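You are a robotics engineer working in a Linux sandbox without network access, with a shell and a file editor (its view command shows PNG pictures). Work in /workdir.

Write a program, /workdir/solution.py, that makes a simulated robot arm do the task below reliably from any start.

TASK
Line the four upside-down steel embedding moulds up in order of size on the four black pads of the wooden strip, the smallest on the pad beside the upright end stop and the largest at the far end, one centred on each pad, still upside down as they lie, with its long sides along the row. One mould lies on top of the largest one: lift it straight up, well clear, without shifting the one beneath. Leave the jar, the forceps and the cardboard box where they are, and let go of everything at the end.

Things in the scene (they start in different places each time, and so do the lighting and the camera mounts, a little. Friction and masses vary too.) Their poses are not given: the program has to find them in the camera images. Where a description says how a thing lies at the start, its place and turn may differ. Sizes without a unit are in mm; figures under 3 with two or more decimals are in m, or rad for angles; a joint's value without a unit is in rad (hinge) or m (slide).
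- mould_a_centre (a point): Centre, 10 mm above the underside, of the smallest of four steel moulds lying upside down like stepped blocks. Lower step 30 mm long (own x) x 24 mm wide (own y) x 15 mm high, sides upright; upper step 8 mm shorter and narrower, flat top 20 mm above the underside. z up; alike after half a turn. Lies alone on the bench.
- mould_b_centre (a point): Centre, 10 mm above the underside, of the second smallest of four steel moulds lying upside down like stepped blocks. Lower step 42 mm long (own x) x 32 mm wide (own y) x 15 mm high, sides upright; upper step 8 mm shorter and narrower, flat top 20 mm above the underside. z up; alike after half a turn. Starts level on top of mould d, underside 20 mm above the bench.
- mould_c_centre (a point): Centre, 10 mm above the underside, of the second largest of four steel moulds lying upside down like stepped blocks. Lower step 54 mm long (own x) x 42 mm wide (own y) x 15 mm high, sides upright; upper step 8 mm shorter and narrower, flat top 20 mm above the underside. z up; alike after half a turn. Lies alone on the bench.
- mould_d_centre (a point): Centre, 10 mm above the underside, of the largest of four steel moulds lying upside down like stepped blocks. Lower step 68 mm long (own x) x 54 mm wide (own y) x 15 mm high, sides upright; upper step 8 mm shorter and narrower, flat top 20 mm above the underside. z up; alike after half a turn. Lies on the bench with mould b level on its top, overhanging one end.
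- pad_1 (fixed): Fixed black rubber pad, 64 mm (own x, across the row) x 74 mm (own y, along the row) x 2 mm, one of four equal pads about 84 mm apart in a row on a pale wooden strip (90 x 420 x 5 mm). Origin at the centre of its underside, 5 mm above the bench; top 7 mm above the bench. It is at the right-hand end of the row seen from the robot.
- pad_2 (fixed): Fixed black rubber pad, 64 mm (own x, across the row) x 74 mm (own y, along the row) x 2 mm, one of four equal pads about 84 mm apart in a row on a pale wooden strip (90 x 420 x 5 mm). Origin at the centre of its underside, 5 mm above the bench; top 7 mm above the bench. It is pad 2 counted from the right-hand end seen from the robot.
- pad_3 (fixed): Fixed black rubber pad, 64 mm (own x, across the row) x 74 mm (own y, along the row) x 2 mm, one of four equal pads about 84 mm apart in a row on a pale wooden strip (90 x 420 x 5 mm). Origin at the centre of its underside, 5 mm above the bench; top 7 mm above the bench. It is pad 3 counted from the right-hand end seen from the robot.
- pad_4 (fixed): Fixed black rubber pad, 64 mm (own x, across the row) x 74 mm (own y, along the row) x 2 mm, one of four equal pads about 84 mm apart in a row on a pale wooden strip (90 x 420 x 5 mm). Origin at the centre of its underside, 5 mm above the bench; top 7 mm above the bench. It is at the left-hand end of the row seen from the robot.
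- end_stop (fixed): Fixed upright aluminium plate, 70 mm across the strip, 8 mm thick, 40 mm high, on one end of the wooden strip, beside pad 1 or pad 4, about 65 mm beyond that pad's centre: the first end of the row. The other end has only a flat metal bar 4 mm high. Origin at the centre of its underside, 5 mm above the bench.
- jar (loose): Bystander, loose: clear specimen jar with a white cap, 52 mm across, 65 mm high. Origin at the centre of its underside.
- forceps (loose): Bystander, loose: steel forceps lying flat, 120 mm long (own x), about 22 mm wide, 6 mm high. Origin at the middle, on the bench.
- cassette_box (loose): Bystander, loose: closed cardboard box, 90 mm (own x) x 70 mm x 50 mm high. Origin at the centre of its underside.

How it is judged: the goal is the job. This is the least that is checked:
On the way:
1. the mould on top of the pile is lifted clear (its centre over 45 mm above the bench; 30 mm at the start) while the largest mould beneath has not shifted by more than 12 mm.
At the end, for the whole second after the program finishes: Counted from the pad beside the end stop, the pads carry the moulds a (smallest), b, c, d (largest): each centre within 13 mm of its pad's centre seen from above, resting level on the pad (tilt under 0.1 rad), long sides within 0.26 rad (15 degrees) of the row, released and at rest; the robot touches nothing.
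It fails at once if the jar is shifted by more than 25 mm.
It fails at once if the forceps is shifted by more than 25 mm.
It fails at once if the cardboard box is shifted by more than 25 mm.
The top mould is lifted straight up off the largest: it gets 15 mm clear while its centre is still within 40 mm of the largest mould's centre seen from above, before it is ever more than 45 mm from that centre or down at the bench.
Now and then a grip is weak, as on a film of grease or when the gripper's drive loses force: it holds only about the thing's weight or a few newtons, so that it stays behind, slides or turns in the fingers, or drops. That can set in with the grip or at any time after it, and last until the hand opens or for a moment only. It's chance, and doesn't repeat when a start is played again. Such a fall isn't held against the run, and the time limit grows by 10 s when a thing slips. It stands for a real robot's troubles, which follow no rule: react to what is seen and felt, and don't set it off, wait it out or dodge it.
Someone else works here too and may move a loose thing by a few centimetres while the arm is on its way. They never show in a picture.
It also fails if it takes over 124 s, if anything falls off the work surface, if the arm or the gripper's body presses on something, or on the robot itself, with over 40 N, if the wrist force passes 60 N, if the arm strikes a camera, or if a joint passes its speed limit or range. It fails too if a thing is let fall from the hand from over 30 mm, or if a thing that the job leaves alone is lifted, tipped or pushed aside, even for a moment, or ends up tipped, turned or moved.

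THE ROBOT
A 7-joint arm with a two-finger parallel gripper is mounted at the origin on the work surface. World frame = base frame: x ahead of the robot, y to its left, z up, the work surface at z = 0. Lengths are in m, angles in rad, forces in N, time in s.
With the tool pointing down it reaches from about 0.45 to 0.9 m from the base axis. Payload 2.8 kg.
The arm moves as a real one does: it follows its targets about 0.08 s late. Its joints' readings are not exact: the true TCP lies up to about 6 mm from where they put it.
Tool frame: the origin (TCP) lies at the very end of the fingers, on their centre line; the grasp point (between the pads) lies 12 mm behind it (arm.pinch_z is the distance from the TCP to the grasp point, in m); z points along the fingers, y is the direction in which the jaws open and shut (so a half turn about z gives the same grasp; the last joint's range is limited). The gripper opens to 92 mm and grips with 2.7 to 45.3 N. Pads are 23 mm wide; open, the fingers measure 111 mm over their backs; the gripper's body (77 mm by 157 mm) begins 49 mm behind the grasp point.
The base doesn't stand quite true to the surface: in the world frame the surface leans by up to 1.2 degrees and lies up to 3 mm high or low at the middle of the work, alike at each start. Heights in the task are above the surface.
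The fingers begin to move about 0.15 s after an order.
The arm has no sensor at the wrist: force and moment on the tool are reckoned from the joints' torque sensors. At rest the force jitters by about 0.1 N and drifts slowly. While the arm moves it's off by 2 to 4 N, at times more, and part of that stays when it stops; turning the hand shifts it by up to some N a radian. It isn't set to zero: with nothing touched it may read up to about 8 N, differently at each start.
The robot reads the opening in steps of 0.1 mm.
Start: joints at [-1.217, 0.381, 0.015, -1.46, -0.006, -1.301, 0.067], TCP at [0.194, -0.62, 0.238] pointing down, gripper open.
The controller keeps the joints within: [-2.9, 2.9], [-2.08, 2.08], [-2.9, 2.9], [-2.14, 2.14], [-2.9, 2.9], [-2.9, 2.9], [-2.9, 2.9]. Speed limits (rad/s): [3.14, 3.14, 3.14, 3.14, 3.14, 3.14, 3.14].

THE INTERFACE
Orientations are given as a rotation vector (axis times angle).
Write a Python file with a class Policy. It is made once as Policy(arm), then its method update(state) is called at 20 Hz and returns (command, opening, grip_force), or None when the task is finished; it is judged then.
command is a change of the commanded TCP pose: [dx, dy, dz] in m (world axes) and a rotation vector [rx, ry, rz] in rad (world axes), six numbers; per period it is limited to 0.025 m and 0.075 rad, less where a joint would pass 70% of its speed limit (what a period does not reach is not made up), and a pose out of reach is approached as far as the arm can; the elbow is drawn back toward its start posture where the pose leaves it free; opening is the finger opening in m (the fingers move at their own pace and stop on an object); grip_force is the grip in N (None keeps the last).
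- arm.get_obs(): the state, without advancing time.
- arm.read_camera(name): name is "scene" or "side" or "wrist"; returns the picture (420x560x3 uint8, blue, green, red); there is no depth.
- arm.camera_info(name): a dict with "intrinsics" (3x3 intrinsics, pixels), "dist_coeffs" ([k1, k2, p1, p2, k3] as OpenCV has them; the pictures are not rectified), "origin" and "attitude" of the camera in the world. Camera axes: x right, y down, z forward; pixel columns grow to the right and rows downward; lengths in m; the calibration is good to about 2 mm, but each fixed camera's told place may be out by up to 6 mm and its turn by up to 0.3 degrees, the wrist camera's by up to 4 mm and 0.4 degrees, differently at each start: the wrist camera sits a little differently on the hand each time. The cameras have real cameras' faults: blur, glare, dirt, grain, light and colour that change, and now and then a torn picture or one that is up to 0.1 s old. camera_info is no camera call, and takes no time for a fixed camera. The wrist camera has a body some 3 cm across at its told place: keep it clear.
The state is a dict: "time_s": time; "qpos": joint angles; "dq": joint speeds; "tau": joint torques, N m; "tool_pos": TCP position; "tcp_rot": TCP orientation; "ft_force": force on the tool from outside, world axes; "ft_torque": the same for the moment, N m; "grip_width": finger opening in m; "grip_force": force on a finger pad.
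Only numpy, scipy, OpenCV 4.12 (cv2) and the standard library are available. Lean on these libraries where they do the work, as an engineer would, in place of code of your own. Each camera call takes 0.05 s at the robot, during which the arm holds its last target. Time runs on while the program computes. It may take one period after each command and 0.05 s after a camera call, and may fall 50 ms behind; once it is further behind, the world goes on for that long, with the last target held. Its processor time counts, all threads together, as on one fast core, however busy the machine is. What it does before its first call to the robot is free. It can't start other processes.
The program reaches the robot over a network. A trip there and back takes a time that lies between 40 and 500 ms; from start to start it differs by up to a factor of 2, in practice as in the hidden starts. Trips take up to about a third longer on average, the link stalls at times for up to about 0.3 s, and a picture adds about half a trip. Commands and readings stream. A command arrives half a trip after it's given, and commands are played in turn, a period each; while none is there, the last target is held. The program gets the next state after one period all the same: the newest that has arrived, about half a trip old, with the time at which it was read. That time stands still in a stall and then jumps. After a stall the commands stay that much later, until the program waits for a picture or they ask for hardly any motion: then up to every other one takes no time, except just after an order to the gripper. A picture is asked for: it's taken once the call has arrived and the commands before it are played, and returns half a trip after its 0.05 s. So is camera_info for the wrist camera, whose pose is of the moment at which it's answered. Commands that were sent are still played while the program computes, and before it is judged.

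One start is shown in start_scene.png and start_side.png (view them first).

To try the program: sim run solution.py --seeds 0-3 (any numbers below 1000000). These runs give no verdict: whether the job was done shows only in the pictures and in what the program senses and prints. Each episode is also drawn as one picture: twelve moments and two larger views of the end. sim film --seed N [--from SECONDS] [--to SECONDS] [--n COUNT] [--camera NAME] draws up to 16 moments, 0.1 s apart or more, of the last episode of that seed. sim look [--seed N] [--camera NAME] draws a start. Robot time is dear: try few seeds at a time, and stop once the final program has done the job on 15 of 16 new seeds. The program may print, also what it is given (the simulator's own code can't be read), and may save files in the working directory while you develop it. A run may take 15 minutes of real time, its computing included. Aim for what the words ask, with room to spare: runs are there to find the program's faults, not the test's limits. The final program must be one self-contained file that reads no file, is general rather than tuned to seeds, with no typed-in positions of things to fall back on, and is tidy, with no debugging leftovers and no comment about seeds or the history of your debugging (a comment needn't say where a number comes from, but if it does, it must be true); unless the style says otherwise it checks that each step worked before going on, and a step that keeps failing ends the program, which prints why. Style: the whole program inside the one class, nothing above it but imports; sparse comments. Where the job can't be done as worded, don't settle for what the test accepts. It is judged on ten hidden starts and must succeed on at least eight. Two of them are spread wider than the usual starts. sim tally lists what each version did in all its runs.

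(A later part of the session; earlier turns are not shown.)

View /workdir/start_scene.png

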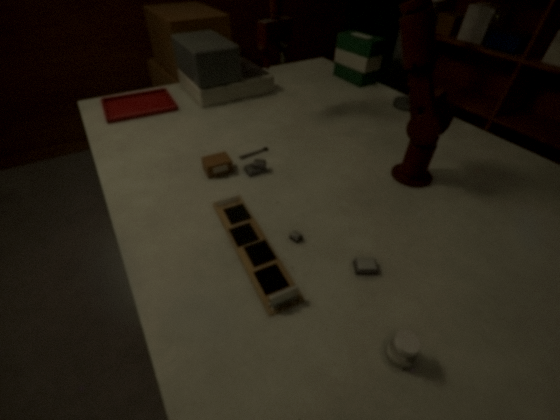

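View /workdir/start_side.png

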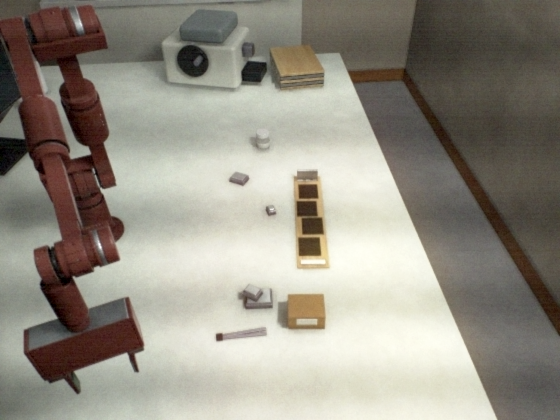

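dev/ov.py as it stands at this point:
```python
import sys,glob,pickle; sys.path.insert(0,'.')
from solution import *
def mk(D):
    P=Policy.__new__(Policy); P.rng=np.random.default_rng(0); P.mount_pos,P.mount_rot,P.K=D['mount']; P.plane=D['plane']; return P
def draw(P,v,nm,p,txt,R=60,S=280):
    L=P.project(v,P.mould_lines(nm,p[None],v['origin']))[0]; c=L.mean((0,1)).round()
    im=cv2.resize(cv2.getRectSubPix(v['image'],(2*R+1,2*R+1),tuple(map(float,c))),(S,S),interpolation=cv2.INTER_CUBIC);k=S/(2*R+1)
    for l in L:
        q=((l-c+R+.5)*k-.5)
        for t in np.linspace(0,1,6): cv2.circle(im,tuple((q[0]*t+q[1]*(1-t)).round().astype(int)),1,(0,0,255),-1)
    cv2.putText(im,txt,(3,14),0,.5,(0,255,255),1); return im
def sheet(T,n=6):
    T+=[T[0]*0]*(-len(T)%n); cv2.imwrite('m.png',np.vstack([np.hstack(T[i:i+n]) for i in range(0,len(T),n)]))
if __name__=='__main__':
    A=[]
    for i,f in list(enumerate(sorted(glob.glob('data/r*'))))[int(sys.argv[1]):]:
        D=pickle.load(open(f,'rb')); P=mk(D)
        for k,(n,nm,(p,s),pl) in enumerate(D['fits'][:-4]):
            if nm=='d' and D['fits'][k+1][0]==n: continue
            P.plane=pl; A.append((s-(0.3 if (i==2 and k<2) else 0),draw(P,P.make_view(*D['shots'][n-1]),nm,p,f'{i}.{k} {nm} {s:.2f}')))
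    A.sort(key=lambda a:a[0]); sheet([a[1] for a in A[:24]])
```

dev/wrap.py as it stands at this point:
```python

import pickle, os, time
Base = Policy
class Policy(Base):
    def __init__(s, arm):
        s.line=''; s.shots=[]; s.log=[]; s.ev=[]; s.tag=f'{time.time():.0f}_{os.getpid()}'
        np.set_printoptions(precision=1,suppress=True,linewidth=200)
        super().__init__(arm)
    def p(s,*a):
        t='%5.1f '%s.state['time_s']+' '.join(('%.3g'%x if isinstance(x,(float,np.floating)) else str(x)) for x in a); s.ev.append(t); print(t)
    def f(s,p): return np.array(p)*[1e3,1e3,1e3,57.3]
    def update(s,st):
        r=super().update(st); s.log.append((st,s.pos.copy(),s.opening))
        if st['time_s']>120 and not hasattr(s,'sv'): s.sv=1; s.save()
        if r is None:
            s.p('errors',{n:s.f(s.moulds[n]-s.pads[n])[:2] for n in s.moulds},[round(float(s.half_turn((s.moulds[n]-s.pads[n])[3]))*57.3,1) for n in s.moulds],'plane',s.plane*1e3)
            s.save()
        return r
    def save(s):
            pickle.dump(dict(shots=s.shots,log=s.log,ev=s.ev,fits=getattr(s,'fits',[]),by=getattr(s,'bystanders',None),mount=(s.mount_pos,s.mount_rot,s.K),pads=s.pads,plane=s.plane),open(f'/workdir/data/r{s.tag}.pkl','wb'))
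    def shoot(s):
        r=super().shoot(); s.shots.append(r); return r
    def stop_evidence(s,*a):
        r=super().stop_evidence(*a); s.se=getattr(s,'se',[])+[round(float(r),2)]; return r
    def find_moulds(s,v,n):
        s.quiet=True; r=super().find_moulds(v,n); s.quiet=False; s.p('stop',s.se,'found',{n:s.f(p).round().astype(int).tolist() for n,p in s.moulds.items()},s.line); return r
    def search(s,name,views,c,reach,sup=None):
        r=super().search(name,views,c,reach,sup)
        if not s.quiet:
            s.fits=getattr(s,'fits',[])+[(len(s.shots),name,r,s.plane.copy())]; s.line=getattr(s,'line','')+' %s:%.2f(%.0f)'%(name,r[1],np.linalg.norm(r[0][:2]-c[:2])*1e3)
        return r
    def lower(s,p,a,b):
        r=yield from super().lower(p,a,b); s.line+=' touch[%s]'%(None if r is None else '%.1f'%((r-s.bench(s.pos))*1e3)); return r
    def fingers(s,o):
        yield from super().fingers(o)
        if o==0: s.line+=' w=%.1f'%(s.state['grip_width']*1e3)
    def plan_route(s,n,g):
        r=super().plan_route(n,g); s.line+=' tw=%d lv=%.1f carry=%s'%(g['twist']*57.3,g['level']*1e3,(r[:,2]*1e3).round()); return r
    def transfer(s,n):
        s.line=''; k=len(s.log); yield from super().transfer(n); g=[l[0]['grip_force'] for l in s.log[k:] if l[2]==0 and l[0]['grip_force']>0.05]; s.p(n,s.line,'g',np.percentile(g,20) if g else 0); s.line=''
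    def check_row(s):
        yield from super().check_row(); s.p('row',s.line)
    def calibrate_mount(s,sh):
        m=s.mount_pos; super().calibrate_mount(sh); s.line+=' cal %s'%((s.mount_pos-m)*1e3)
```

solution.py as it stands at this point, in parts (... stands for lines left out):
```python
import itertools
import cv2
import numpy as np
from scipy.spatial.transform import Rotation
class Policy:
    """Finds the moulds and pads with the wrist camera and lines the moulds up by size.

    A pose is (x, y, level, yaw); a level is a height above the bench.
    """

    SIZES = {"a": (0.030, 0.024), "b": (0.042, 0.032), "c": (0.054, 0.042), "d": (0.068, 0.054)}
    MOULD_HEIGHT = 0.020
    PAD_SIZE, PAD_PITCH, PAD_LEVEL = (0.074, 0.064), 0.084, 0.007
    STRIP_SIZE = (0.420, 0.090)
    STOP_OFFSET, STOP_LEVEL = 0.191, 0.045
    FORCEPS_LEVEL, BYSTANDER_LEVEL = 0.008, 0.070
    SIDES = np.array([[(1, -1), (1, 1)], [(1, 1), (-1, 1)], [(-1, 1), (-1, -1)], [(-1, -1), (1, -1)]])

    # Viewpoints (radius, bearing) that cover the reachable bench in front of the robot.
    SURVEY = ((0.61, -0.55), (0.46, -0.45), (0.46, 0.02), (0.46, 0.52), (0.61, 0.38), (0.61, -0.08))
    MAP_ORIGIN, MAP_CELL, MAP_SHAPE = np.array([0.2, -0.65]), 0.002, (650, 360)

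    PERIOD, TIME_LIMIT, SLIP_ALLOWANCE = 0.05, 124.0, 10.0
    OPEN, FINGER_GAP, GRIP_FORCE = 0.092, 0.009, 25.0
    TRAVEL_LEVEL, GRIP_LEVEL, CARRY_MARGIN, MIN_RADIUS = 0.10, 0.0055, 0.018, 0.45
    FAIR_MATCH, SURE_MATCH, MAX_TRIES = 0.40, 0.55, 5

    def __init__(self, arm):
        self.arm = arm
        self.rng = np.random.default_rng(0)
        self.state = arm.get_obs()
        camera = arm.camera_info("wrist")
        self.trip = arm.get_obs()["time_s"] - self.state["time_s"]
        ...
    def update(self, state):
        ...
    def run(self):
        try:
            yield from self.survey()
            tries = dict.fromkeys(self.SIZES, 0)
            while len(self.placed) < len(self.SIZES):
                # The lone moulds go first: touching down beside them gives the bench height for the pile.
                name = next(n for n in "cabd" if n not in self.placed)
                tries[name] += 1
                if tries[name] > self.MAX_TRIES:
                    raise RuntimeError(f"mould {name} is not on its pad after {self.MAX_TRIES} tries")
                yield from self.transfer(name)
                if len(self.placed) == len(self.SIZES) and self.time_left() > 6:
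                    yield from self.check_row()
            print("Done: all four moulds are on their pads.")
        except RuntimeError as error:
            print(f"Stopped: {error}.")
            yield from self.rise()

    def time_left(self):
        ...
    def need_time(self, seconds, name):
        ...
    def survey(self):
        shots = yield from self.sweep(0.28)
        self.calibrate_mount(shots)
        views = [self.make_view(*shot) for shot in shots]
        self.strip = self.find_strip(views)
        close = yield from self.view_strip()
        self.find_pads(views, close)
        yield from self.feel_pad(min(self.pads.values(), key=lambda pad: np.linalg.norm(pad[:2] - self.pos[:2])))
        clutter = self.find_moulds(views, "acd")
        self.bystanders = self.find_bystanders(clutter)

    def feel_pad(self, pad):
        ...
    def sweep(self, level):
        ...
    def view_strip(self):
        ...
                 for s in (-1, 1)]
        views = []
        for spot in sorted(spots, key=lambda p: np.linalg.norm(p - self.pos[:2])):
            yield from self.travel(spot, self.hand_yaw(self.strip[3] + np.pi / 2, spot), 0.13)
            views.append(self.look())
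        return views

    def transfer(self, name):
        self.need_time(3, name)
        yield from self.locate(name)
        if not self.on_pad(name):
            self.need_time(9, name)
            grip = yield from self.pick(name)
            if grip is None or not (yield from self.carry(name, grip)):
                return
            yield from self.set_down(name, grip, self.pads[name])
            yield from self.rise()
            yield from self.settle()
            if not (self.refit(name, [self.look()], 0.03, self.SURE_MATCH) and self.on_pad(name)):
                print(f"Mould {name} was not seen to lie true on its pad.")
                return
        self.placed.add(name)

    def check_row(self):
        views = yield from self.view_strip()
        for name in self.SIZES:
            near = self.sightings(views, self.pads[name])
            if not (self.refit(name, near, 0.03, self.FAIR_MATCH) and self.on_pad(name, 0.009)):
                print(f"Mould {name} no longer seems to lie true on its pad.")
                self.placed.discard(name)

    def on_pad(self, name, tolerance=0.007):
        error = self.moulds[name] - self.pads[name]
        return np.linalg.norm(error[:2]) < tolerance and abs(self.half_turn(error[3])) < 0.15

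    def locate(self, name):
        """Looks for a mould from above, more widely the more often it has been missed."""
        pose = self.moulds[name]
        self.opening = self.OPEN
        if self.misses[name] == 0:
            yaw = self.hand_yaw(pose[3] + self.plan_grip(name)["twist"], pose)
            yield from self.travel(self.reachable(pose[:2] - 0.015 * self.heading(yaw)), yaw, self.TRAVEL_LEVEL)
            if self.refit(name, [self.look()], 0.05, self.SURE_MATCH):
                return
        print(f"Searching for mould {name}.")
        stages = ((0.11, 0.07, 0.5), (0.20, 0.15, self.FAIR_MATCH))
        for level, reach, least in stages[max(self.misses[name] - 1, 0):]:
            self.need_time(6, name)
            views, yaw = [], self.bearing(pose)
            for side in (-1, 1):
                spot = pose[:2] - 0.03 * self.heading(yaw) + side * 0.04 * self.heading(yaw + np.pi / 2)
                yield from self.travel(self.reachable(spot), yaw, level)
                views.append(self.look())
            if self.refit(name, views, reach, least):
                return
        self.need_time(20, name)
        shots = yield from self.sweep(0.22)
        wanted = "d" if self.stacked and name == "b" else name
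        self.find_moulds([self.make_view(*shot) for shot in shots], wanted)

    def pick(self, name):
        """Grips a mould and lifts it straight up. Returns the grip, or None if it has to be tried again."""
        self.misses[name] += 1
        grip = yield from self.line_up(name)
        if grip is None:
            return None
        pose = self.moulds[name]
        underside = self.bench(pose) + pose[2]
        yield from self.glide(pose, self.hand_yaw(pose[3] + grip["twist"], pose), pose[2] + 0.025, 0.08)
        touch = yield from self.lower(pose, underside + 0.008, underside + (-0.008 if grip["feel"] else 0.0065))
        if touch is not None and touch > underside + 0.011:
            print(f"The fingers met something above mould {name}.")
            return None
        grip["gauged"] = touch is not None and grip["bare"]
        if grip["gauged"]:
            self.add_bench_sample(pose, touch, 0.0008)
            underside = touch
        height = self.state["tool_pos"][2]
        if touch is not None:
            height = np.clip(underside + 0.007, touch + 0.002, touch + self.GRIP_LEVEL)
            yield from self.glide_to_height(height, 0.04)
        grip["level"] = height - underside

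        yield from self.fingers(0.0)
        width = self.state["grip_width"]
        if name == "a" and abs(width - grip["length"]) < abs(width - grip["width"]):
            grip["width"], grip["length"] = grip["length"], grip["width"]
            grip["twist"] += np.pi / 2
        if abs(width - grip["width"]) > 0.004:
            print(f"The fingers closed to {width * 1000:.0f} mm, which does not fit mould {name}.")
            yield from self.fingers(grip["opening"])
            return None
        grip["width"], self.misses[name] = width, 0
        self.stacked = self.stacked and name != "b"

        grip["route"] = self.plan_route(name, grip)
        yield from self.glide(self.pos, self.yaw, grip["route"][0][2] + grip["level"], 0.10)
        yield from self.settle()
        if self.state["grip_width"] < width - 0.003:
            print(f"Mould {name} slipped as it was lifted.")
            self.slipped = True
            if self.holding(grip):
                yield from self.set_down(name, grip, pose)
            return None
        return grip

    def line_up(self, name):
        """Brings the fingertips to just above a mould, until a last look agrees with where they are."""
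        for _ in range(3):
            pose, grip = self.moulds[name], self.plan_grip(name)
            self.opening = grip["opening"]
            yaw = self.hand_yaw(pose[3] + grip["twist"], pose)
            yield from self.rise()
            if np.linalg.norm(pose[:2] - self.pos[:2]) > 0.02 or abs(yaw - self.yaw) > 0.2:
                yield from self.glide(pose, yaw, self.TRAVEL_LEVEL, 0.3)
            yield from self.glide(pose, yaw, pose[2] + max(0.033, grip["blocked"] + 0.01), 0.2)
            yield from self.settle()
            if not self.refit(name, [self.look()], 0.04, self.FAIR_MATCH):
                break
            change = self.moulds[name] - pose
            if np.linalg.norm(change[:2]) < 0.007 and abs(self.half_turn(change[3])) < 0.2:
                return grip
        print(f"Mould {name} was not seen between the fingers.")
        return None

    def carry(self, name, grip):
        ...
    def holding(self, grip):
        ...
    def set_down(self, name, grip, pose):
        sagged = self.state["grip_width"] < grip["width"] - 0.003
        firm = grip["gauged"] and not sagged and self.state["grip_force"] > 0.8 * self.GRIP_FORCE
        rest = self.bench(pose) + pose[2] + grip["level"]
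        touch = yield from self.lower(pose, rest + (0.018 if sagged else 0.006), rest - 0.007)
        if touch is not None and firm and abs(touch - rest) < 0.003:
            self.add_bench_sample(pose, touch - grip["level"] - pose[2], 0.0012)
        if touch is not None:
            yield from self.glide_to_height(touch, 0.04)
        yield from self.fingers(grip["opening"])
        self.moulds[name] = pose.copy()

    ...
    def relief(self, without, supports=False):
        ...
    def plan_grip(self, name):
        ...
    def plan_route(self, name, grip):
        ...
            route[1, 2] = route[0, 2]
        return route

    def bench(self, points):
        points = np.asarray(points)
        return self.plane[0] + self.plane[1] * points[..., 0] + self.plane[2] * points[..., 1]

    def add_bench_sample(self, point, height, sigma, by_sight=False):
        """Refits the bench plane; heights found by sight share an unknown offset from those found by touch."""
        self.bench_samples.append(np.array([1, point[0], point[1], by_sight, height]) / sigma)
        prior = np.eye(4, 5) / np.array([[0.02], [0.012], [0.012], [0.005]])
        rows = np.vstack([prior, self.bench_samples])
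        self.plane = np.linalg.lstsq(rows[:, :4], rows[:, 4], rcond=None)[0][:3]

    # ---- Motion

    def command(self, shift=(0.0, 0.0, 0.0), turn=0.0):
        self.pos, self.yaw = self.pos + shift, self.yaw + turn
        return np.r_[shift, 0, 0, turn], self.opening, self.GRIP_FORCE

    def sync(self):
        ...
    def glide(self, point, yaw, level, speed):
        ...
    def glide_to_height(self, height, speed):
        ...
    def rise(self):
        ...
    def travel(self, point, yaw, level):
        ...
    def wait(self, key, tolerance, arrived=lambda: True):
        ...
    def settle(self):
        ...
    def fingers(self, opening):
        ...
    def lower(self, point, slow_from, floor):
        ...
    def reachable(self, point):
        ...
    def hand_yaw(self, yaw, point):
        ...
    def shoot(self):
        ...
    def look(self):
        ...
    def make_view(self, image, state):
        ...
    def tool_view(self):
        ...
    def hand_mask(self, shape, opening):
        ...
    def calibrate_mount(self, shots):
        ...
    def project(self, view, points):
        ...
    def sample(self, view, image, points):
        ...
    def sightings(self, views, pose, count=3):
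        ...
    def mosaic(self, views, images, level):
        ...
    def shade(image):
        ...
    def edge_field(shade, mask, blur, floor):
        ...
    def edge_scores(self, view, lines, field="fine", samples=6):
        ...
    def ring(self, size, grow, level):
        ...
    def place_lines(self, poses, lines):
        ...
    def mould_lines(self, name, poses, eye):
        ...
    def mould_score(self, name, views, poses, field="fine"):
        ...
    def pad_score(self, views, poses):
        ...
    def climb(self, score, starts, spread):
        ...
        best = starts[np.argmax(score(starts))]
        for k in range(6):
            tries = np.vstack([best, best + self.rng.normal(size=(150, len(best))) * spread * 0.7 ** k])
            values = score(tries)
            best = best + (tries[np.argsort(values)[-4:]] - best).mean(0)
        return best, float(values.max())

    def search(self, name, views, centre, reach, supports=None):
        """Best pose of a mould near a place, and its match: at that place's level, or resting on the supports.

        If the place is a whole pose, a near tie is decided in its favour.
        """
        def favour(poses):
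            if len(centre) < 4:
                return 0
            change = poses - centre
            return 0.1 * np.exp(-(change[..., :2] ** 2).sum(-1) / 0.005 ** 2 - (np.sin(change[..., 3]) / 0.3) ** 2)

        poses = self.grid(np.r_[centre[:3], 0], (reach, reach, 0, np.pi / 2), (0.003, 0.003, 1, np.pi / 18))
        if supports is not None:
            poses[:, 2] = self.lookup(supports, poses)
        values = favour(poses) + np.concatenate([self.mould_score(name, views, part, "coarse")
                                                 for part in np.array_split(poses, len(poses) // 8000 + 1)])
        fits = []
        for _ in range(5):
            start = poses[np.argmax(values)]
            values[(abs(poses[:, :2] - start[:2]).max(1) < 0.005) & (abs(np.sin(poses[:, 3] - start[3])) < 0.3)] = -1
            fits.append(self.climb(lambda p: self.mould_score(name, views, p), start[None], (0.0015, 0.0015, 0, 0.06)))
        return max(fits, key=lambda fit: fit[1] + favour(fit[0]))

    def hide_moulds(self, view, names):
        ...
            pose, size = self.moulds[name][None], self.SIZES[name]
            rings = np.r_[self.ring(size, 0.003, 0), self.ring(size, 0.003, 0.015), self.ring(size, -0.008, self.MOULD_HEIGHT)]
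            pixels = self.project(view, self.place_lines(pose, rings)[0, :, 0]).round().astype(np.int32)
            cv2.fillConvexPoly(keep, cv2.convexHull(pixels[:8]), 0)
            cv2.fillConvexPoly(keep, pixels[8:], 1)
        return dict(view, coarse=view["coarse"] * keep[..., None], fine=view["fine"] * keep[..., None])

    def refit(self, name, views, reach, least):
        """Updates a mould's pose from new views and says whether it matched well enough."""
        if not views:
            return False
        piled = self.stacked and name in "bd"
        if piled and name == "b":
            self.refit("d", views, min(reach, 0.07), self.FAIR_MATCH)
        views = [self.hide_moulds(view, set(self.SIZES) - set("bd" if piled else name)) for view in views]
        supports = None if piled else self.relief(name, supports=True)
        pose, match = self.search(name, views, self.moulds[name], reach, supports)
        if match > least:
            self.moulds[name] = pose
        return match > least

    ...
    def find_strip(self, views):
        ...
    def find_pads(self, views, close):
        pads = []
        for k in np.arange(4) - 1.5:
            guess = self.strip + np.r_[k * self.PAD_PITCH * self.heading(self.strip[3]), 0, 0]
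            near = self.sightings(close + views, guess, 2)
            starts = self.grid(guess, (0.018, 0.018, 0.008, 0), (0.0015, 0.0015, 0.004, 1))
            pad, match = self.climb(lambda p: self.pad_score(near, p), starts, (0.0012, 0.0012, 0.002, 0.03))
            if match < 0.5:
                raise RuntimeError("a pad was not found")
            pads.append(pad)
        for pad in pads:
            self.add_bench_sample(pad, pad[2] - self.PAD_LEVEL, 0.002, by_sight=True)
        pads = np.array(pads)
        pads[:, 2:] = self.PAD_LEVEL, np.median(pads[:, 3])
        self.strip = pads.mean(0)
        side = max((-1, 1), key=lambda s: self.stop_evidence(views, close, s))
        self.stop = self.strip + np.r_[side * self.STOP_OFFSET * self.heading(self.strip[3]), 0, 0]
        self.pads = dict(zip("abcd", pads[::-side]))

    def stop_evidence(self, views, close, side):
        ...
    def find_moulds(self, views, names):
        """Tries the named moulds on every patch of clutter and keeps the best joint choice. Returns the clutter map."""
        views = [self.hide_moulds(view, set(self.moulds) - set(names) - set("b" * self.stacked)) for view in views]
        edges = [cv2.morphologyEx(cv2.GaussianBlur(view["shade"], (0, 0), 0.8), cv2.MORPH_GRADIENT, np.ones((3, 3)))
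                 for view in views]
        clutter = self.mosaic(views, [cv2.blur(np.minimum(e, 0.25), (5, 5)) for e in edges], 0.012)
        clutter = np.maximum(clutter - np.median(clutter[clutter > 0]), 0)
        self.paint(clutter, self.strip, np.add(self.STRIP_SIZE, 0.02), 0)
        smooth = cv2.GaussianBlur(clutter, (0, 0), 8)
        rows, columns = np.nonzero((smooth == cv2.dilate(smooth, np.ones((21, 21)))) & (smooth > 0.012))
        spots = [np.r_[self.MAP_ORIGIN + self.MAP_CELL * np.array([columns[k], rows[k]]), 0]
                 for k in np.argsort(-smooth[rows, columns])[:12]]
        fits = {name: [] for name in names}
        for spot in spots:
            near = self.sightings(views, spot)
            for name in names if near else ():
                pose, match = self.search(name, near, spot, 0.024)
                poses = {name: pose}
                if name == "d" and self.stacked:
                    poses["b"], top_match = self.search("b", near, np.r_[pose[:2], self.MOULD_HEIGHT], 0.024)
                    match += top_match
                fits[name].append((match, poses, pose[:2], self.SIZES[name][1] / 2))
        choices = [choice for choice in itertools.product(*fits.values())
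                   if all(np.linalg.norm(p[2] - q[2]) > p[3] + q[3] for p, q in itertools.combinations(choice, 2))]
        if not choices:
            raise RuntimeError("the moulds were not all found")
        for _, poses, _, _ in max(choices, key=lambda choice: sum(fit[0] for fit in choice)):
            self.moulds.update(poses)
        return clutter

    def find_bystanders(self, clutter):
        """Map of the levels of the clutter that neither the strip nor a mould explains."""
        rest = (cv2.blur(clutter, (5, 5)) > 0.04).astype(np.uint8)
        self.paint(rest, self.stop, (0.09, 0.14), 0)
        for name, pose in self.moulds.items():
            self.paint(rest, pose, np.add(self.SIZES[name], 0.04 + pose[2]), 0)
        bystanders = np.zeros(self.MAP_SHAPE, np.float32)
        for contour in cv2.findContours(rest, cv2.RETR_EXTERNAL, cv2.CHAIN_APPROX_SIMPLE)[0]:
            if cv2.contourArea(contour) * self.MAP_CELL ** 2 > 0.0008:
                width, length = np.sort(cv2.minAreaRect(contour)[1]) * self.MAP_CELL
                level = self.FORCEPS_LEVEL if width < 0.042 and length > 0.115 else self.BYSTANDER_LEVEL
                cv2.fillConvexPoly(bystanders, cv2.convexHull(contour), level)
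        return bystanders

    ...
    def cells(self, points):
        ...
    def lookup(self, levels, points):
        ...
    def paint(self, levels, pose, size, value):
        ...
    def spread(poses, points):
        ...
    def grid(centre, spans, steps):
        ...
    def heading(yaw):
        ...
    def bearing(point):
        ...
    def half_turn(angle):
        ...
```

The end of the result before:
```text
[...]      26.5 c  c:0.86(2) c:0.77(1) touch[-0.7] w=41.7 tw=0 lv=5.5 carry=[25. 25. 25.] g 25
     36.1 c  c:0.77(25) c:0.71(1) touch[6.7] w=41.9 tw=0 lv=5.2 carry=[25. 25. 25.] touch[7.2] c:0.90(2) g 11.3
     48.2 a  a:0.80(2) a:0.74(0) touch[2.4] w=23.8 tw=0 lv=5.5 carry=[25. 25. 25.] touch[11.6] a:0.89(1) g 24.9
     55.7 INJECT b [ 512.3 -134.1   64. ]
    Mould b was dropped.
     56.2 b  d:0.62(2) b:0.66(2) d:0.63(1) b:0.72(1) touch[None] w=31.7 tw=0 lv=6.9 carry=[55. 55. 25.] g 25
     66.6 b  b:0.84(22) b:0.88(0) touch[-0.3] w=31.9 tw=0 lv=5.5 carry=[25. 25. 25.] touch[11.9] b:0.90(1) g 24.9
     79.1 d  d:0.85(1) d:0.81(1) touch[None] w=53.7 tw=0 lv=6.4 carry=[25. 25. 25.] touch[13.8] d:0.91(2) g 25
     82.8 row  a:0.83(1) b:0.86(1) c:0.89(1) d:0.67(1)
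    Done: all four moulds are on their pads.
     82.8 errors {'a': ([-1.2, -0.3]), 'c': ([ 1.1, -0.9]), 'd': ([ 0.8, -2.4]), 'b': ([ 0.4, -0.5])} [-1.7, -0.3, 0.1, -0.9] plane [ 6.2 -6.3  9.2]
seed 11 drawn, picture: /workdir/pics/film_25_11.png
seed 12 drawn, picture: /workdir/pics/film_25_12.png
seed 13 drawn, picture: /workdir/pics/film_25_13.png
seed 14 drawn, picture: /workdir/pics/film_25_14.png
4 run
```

```bash
cd /workdir; cat > dev/ov2.py <<'E'
from ov import *
A=[];B=[]
for i,f in list(enumerate(sorted(glob.glob('data/r*'))))[int(sys.argv[1]):]:
    D=pickle.load(open(f,'rb')); P=mk(D); print(i,D['ev'][0][:70]); B.append((D['by']/.07*200).astype(np.uint8))
    for k,(n,nm,(p,s),pl) in enumerate(D['fits']):
        if nm=='d' and k+1<len(D['fits']) and D['fits'][k+1][0]==n or s>float(sys.argv[2]): continue
        P.plane=pl; A.append(draw(P,P.make_view(*D['shots'][n-1]),nm,p,f'{i}.{k} {nm} {s:.2f} L{p[2]*1e3:.0f}',70))
sheet(A[:30]); cv2.imwrite('by.png',np.hstack(B))
E
python3 dev/ov2.py 11 0.6; sim film --seed 13 --from 39.5 --to 60 --n 12 --camera wrist
```

View /workdir/m.png

View /workdir/pics/film_25_11.png

View /workdir/by.png

```text
11  16.4 stop [-0.06, 0.42] found {'a': [407, -262, 0, 79], 'c': [559, 26
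12  17.0 stop [0.08, 0.61] found {'a': [544, -168, 0, 14], 'c': [347, 272
13  16.8 stop [0.6, 0.23] found {'a': [483, 132, 0, 4], 'c': [439, -154, 
14  16.0 stop [0.61, 0.01] found {'a': [484, 268, 0, 30], 'c': [573, -104
picture: /workdir/pics/part_3_13.png
```

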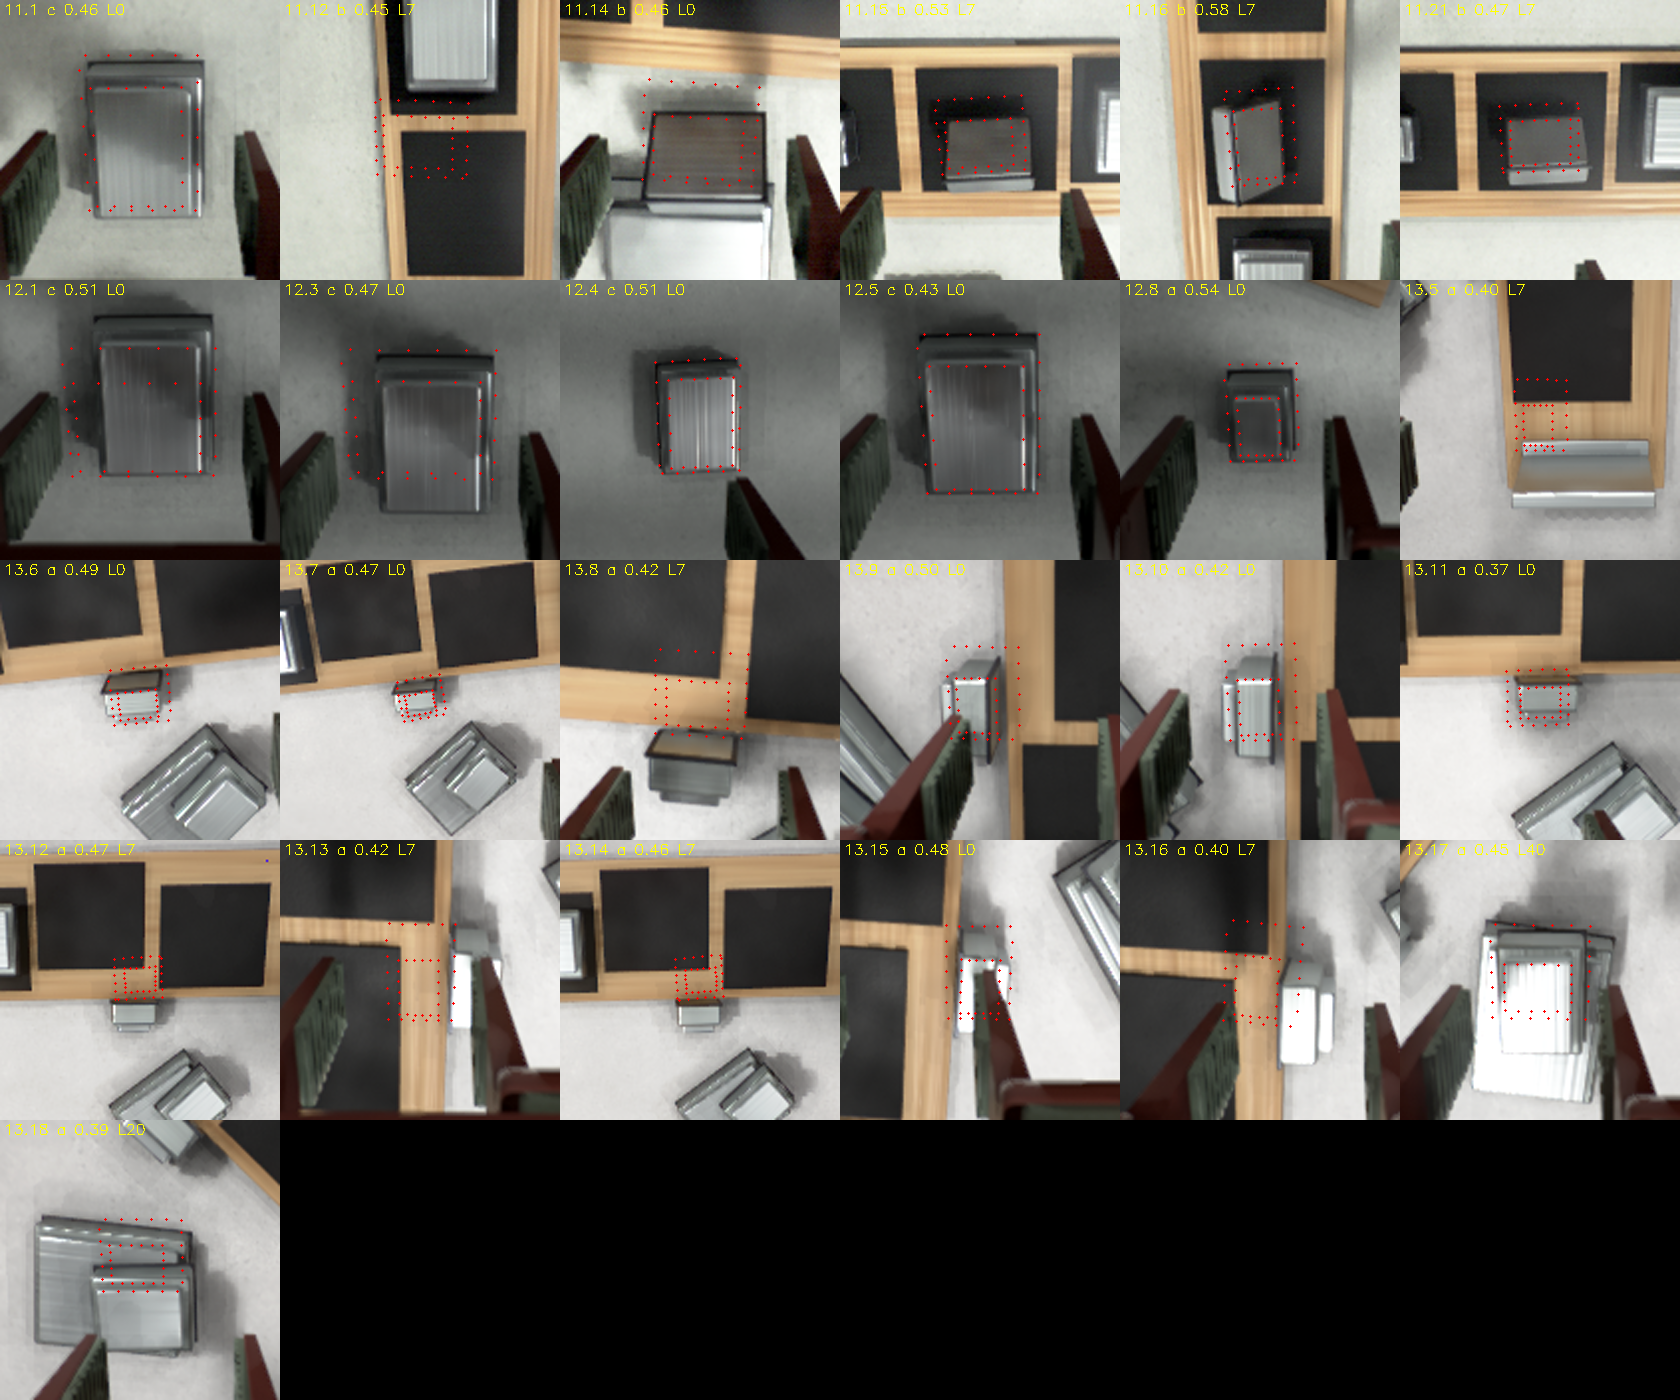

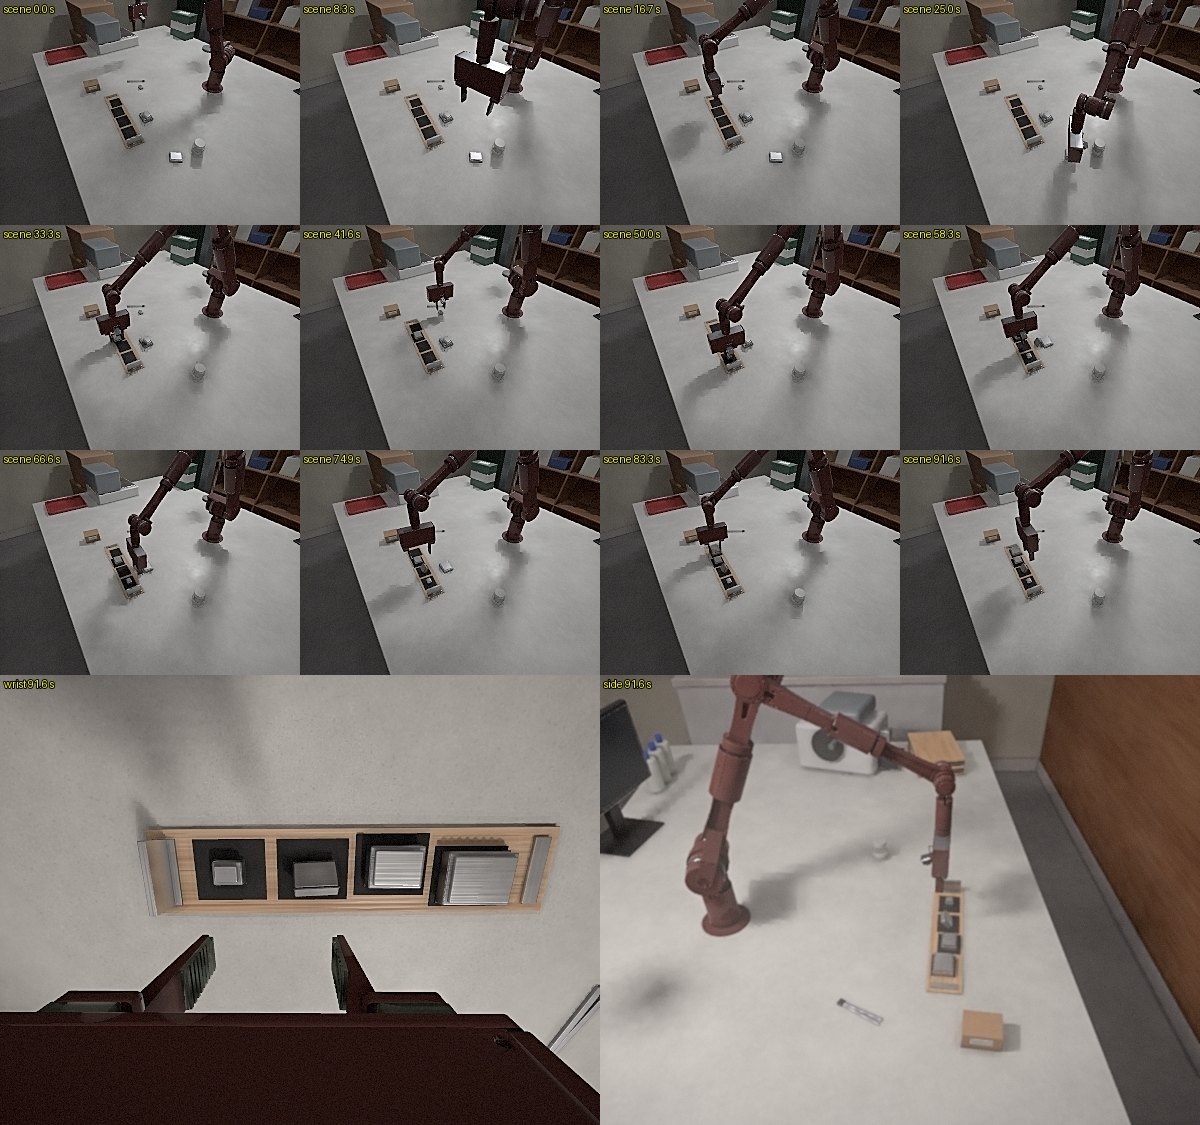

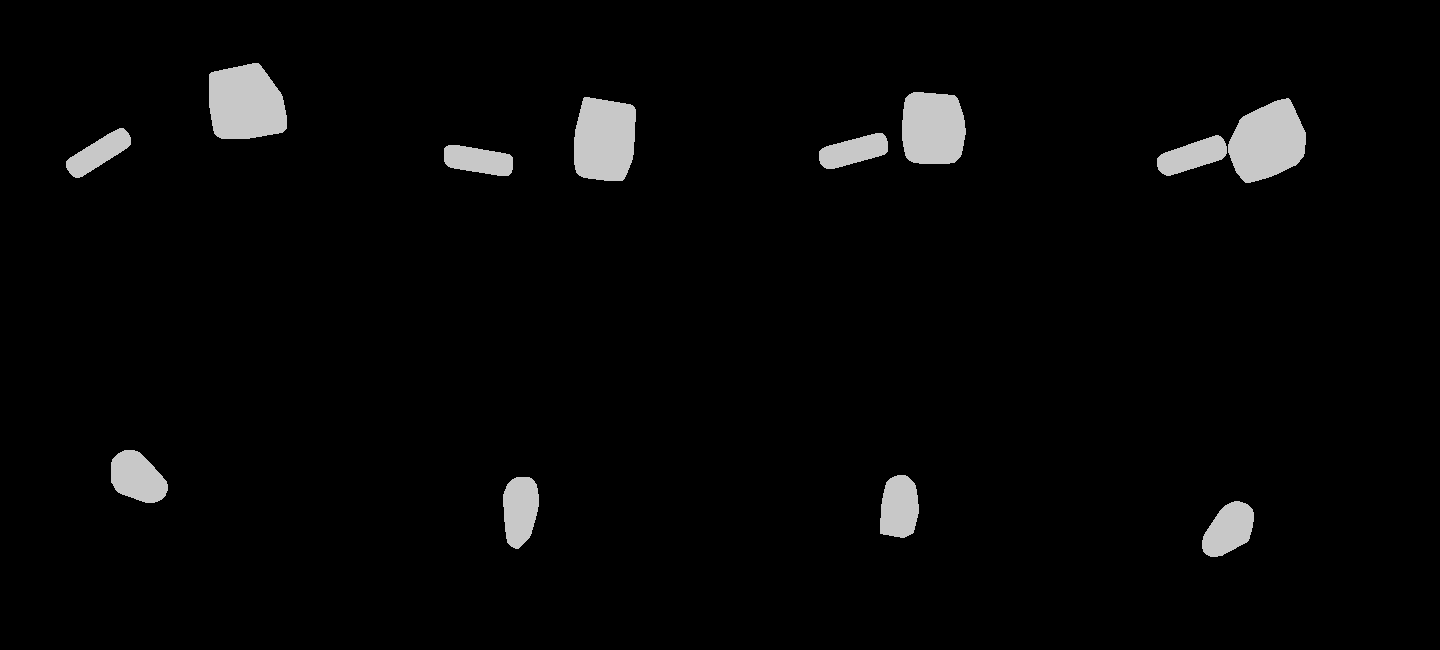

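```bash
cd /workdir; python3 - <<'E'
s=open('/workdir/solution.py').read()
def rep(a,b):
    global s
    assert s.count(a)==1,a
    s=s.replace(a,b)
def between(a,b,new):
    global s
    i=s.index(a); s=s[:i]+new+s[s.index(b,i):]
between('        yield from self.feel_pad(min','    def sweep','''        self.bystanders = self.find_bystanders(self.find_moulds(views, "acd"))
        first = self.moulds[self.ORDER[0]]
        yield from self.feel_pad(min(self.pads.values(), key=lambda pad: np.linalg.norm(pad[:2] - first[:2])))

    def feel_pad(self, pad):
        """Touches an empty pad with the fingertips to learn how high the bench lies."""
        self.opening = 0.03
        yield from self.glide(pad, self.yaw, self.TRAVEL_LEVEL - 0.02, 0.3)
        yield from self.glide(pad, self.yaw, 0.032, 0.2)
        top = self.bench(pad) + self.PAD_LEVEL
        touch = yield from self.lower(pad, top + 0.011, top - 0.014)
        if touch is None:
            raise RuntimeError("the pad was not felt where it was seen")
        self.add_bench_sample(pad, touch - self.PAD_LEVEL, 0.001)

''')
rep('''                # The lone moulds go first: touching down beside them gives the bench height for the pile.
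                name = next(n for n in "cabd" if''','''                name = next(n for n in self.ORDER if''')
rep('''    MOULD_HEIGHT = 0.020
''','''    # The lone moulds go first: touching down beside them gives the bench height for the pile.
    ORDER = "cabd"
    MOULD_HEIGHT = 0.020
''')
between('    def add_bench_sample','    # ---- Motion','''    def add_bench_sample(self, point, height, sigma):
        """Refits the bench plane to the heights felt so far, leaning towards a level bench."""
        self.bench_samples.append(np.array([1, point[0], point[1], height]) / sigma)
        rows = np.vstack([np.eye(3, 4) / np.array([[0.02], [0.01], [0.01]]), self.bench_samples])
        self.plane = np.linalg.lstsq(rows[:, :3], rows[:, 3], rcond=None)[0]

''')
rep("touch, 0.0008)","touch, 0.001)"); rep("pose[2], 0.0012)","pose[2], 0.0015)")
between("        for pad in pads:\n            self.add_bench","        pads = np.array(pads)","")
rep("width < 0.042 and length > 0.115","width < 0.054 and length > 0.125")
between('    def transfer','    def on_pad','''    def transfer(self, name):
        self.need_time(3, name)
        yield from self.locate(name)
        if self.on_pad(name) and (yield from self.check_placed(name)):
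            return
        self.need_time(9, name)
        grip = yield from self.pick(name)
        if grip is not None and (yield from self.carry(name, grip)):
            yield from self.set_down(name, grip, self.pads[name])
            yield from self.check_placed(name)

    def check_placed(self, name):
        yield from self.travel(self.pads[name], self.yaw, self.TRAVEL_LEVEL)
        if self.refit(name, [self.look()], 0.03, 0.65) and self.on_pad(name):
            self.placed.add(name)
        else:
            print(f"Mould {name} was not seen to lie flat and true on its pad.")
        return name in self.placed

    def check_row(self):
        views = yield from self.view_strip()
        for name in self.SIZES:
            if not (self.refit(name, self.sightings(views, self.pads[name]), 0.03, 0.5, 0.1) and self.on_pad(name, 0.009)):
                print(f"Mould {name} no longer seems to lie true on its pad.")
                self.placed.discard(name)

''')
rep("0.05, self.SURE_MATCH)","0.05, 0.55, 0.1)")
rep("(0.20, 0.15, self.FAIR_MATCH)","(0.20, 0.15, 0.45)")
rep("0.04, self.FAIR_MATCH)","0.04, 0.48, 0.2)")
rep("min(reach, 0.07), self.FAIR_MATCH)","min(reach, 0.07), 0.48, 0.15)")
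rep("    FAIR_MATCH, SURE_MATCH, MAX_TRIES = 0.40, 0.55, 5\n","    MAX_TRIES = 5\n")
between('    def search','        poses = self.grid(np.r_[centre','''    def search(self, name, views, centre, reach, supports=None, trust=0.0):
        """Best pose of a mould near a given one, and its match: at the same level, or resting on the supports.

        The trust is added to the match of poses that agree with the given one.
        """
        def favour(poses):
            change = poses - centre
            return trust * np.exp(-(change[..., :2] ** 2).sum(-1) / 0.006 ** 2 - (np.sin(change[..., 3]) / 0.3) ** 2)

''')
rep('''        return max(fits, key=lambda fit: fit[1] + favour(fit[0]))''','''        return max(((pose, match + favour(pose)) for pose, match in fits), key=lambda fit: fit[1])''')
rep("def refit(self, name, views, reach, least):","def refit(self, name, views, reach, least, trust=0.0):")
rep("self.moulds[name], reach, supports)","self.moulds[name], reach, supports, trust)")
rep("np.r_[pose[:2], self.MOULD_HEIGHT], 0.024)","pose + (0, 0, self.MOULD_HEIGHT, 0), 0.024)")
rep("np.array([columns[k], rows[k]]), 0]","np.array([columns[k], rows[k]]), 0, 0]")
open('/workdir/solution.py','w').write(s)
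w=open('dev/wrap.py').read()
w=w.replace("reach,sup=None):","reach,sup=None,trust=0):").replace("reach,sup)","reach,sup,trust)")
w=w.replace("        if not s.quiet:","        if not s.quiet:\n            r0=r; r=(r[0],float(s.mould_score(name,views,r[0][None])[0]))").replace("*1e3)\n        return r\n    def lower","*1e3); r=r0\n        return r\n    def lower")
w=w.replace("s.line=''; k=len","k=len").replace("s.line); return r","s.line); s.line=''; return r")
open('dev/wrap.py','w').write(w)
E
cat > dev/off2.py <<'E'
from ov import *
# replay the hover and low looks with the final bench plane
for i,f in enumerate(sorted(glob.glob('data/r*'))):
    D=pickle.load(open(f,'rb')); P=mk(D); out=[]; last={}
    for k,(n,nm,(p,s),pl) in enumerate(D['fits'][:-4]):
        if nm=='d' and D['fits'][k+1][0]==n or abs(p[2]-.007)<.002: continue
        z=D['shots'][n-1][1]['tool_pos'][2]-p[2]; v=[P.make_view(*D['shots'][n-1])]
        if z>.06 or nm not in last: last[nm]=P.search(nm,v,p,.03,None,.1)[0]; continue
        q,s2=P.search(nm,v,last[nm],.04,None,.2); out.append('%s %.2f>%.2f(%.0f,%.0f)'%(nm,s,s2,np.linalg.norm((q-last[nm])[:2])*1e3,P.half_turn(q[3]-last[nm][3])*57))
    print(i,*out)
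E
python3 dev/off2.py
```

```text
0 c 0.85>1.05(2,1) a 0.66>0.85(0,-1) b 0.74>0.94(0,2) d 0.70>0.89(1,0)
1 c 0.51>0.88(1,0) a 0.68>0.88(1,1) b 0.60>0.80(1,-0) d 0.76>0.95(1,0)
2 c 0.64>0.82(1,0) a 0.89>1.09(1,0) b 0.79>0.97(1,-1) d 0.84>1.02(1,0)
3 c 0.75>1.01(1,-0) a 0.75>0.96(1,-0) b 0.69>0.89(0,0) d 0.70>1.03(1,0)
4 c 0.74>1.06(1,-1) a 0.74>0.93(1,2) b 0.83>1.05(0,-0) d 0.81>1.00(0,-1)
5 c 0.88>1.08(1,0) a 0.73>0.94(0,1) b 0.77>0.94(0,-0) d 0.73>0.92(1,-0)
6 c 0.51>0.72(0,-0) a 0.89>1.08(1,1) b 0.61>0.81(1,-1) d 0.65>0.85(1,0)
7 c 0.82>1.06(1,-0) a 0.87>1.04(1,-0) b 0.54>0.77(1,1) d 0.74>1.00(1,-0)
8 c 0.75>0.94(0,0) a 0.76>0.96(1,-0) b 0.66>0.86(1,1) b 0.78>0.98(1,0) d 0.75>0.92(2,-0)
9 c 0.57>0.78(1,0) a 0.81>1.00(1,-1) b 0.71>0.92(1,0) b 0.75>0.94(0,-1) d 0.66>0.86(1,0)
10 c 0.76>1.02(2,0) a 0.88>1.08(1,1) b 0.50>0.66(1,-1) b 0.79>0.98(2,-1) b 0.62>0.82(1,-1) b 0.88>1.07(2,1) d 0.70>0.90(1,0)
11 c 0.46>0.84(1,0) a 0.68>0.88(1,2) b 0.68>0.88(1,-0) b 0.46>0.64(1,-5) d 0.64>0.83(1,1)
12 c 0.51>0.79(1,0) c 0.67>1.04(2,0) c 0.47>0.87(1,1) c 0.43>0.81(1,-1) a 0.54>0.71(1,-1) a 0.63>0.83(1,1) b 0.77>0.97(0,1) d 0.70>0.89(0,-0)
13 c 0.62>0.77(2,-1) a 0.60>0.84(1,2) a 0.50>0.53(5,4) a 0.42>0.56(2,-1)
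14 c 0.77>0.96(1,0) a 0.74>0.93(1,1) b 0.72>0.91(1,-0) b 0.88>1.08(0,0) d 0.81>1.01(1,-0)
```

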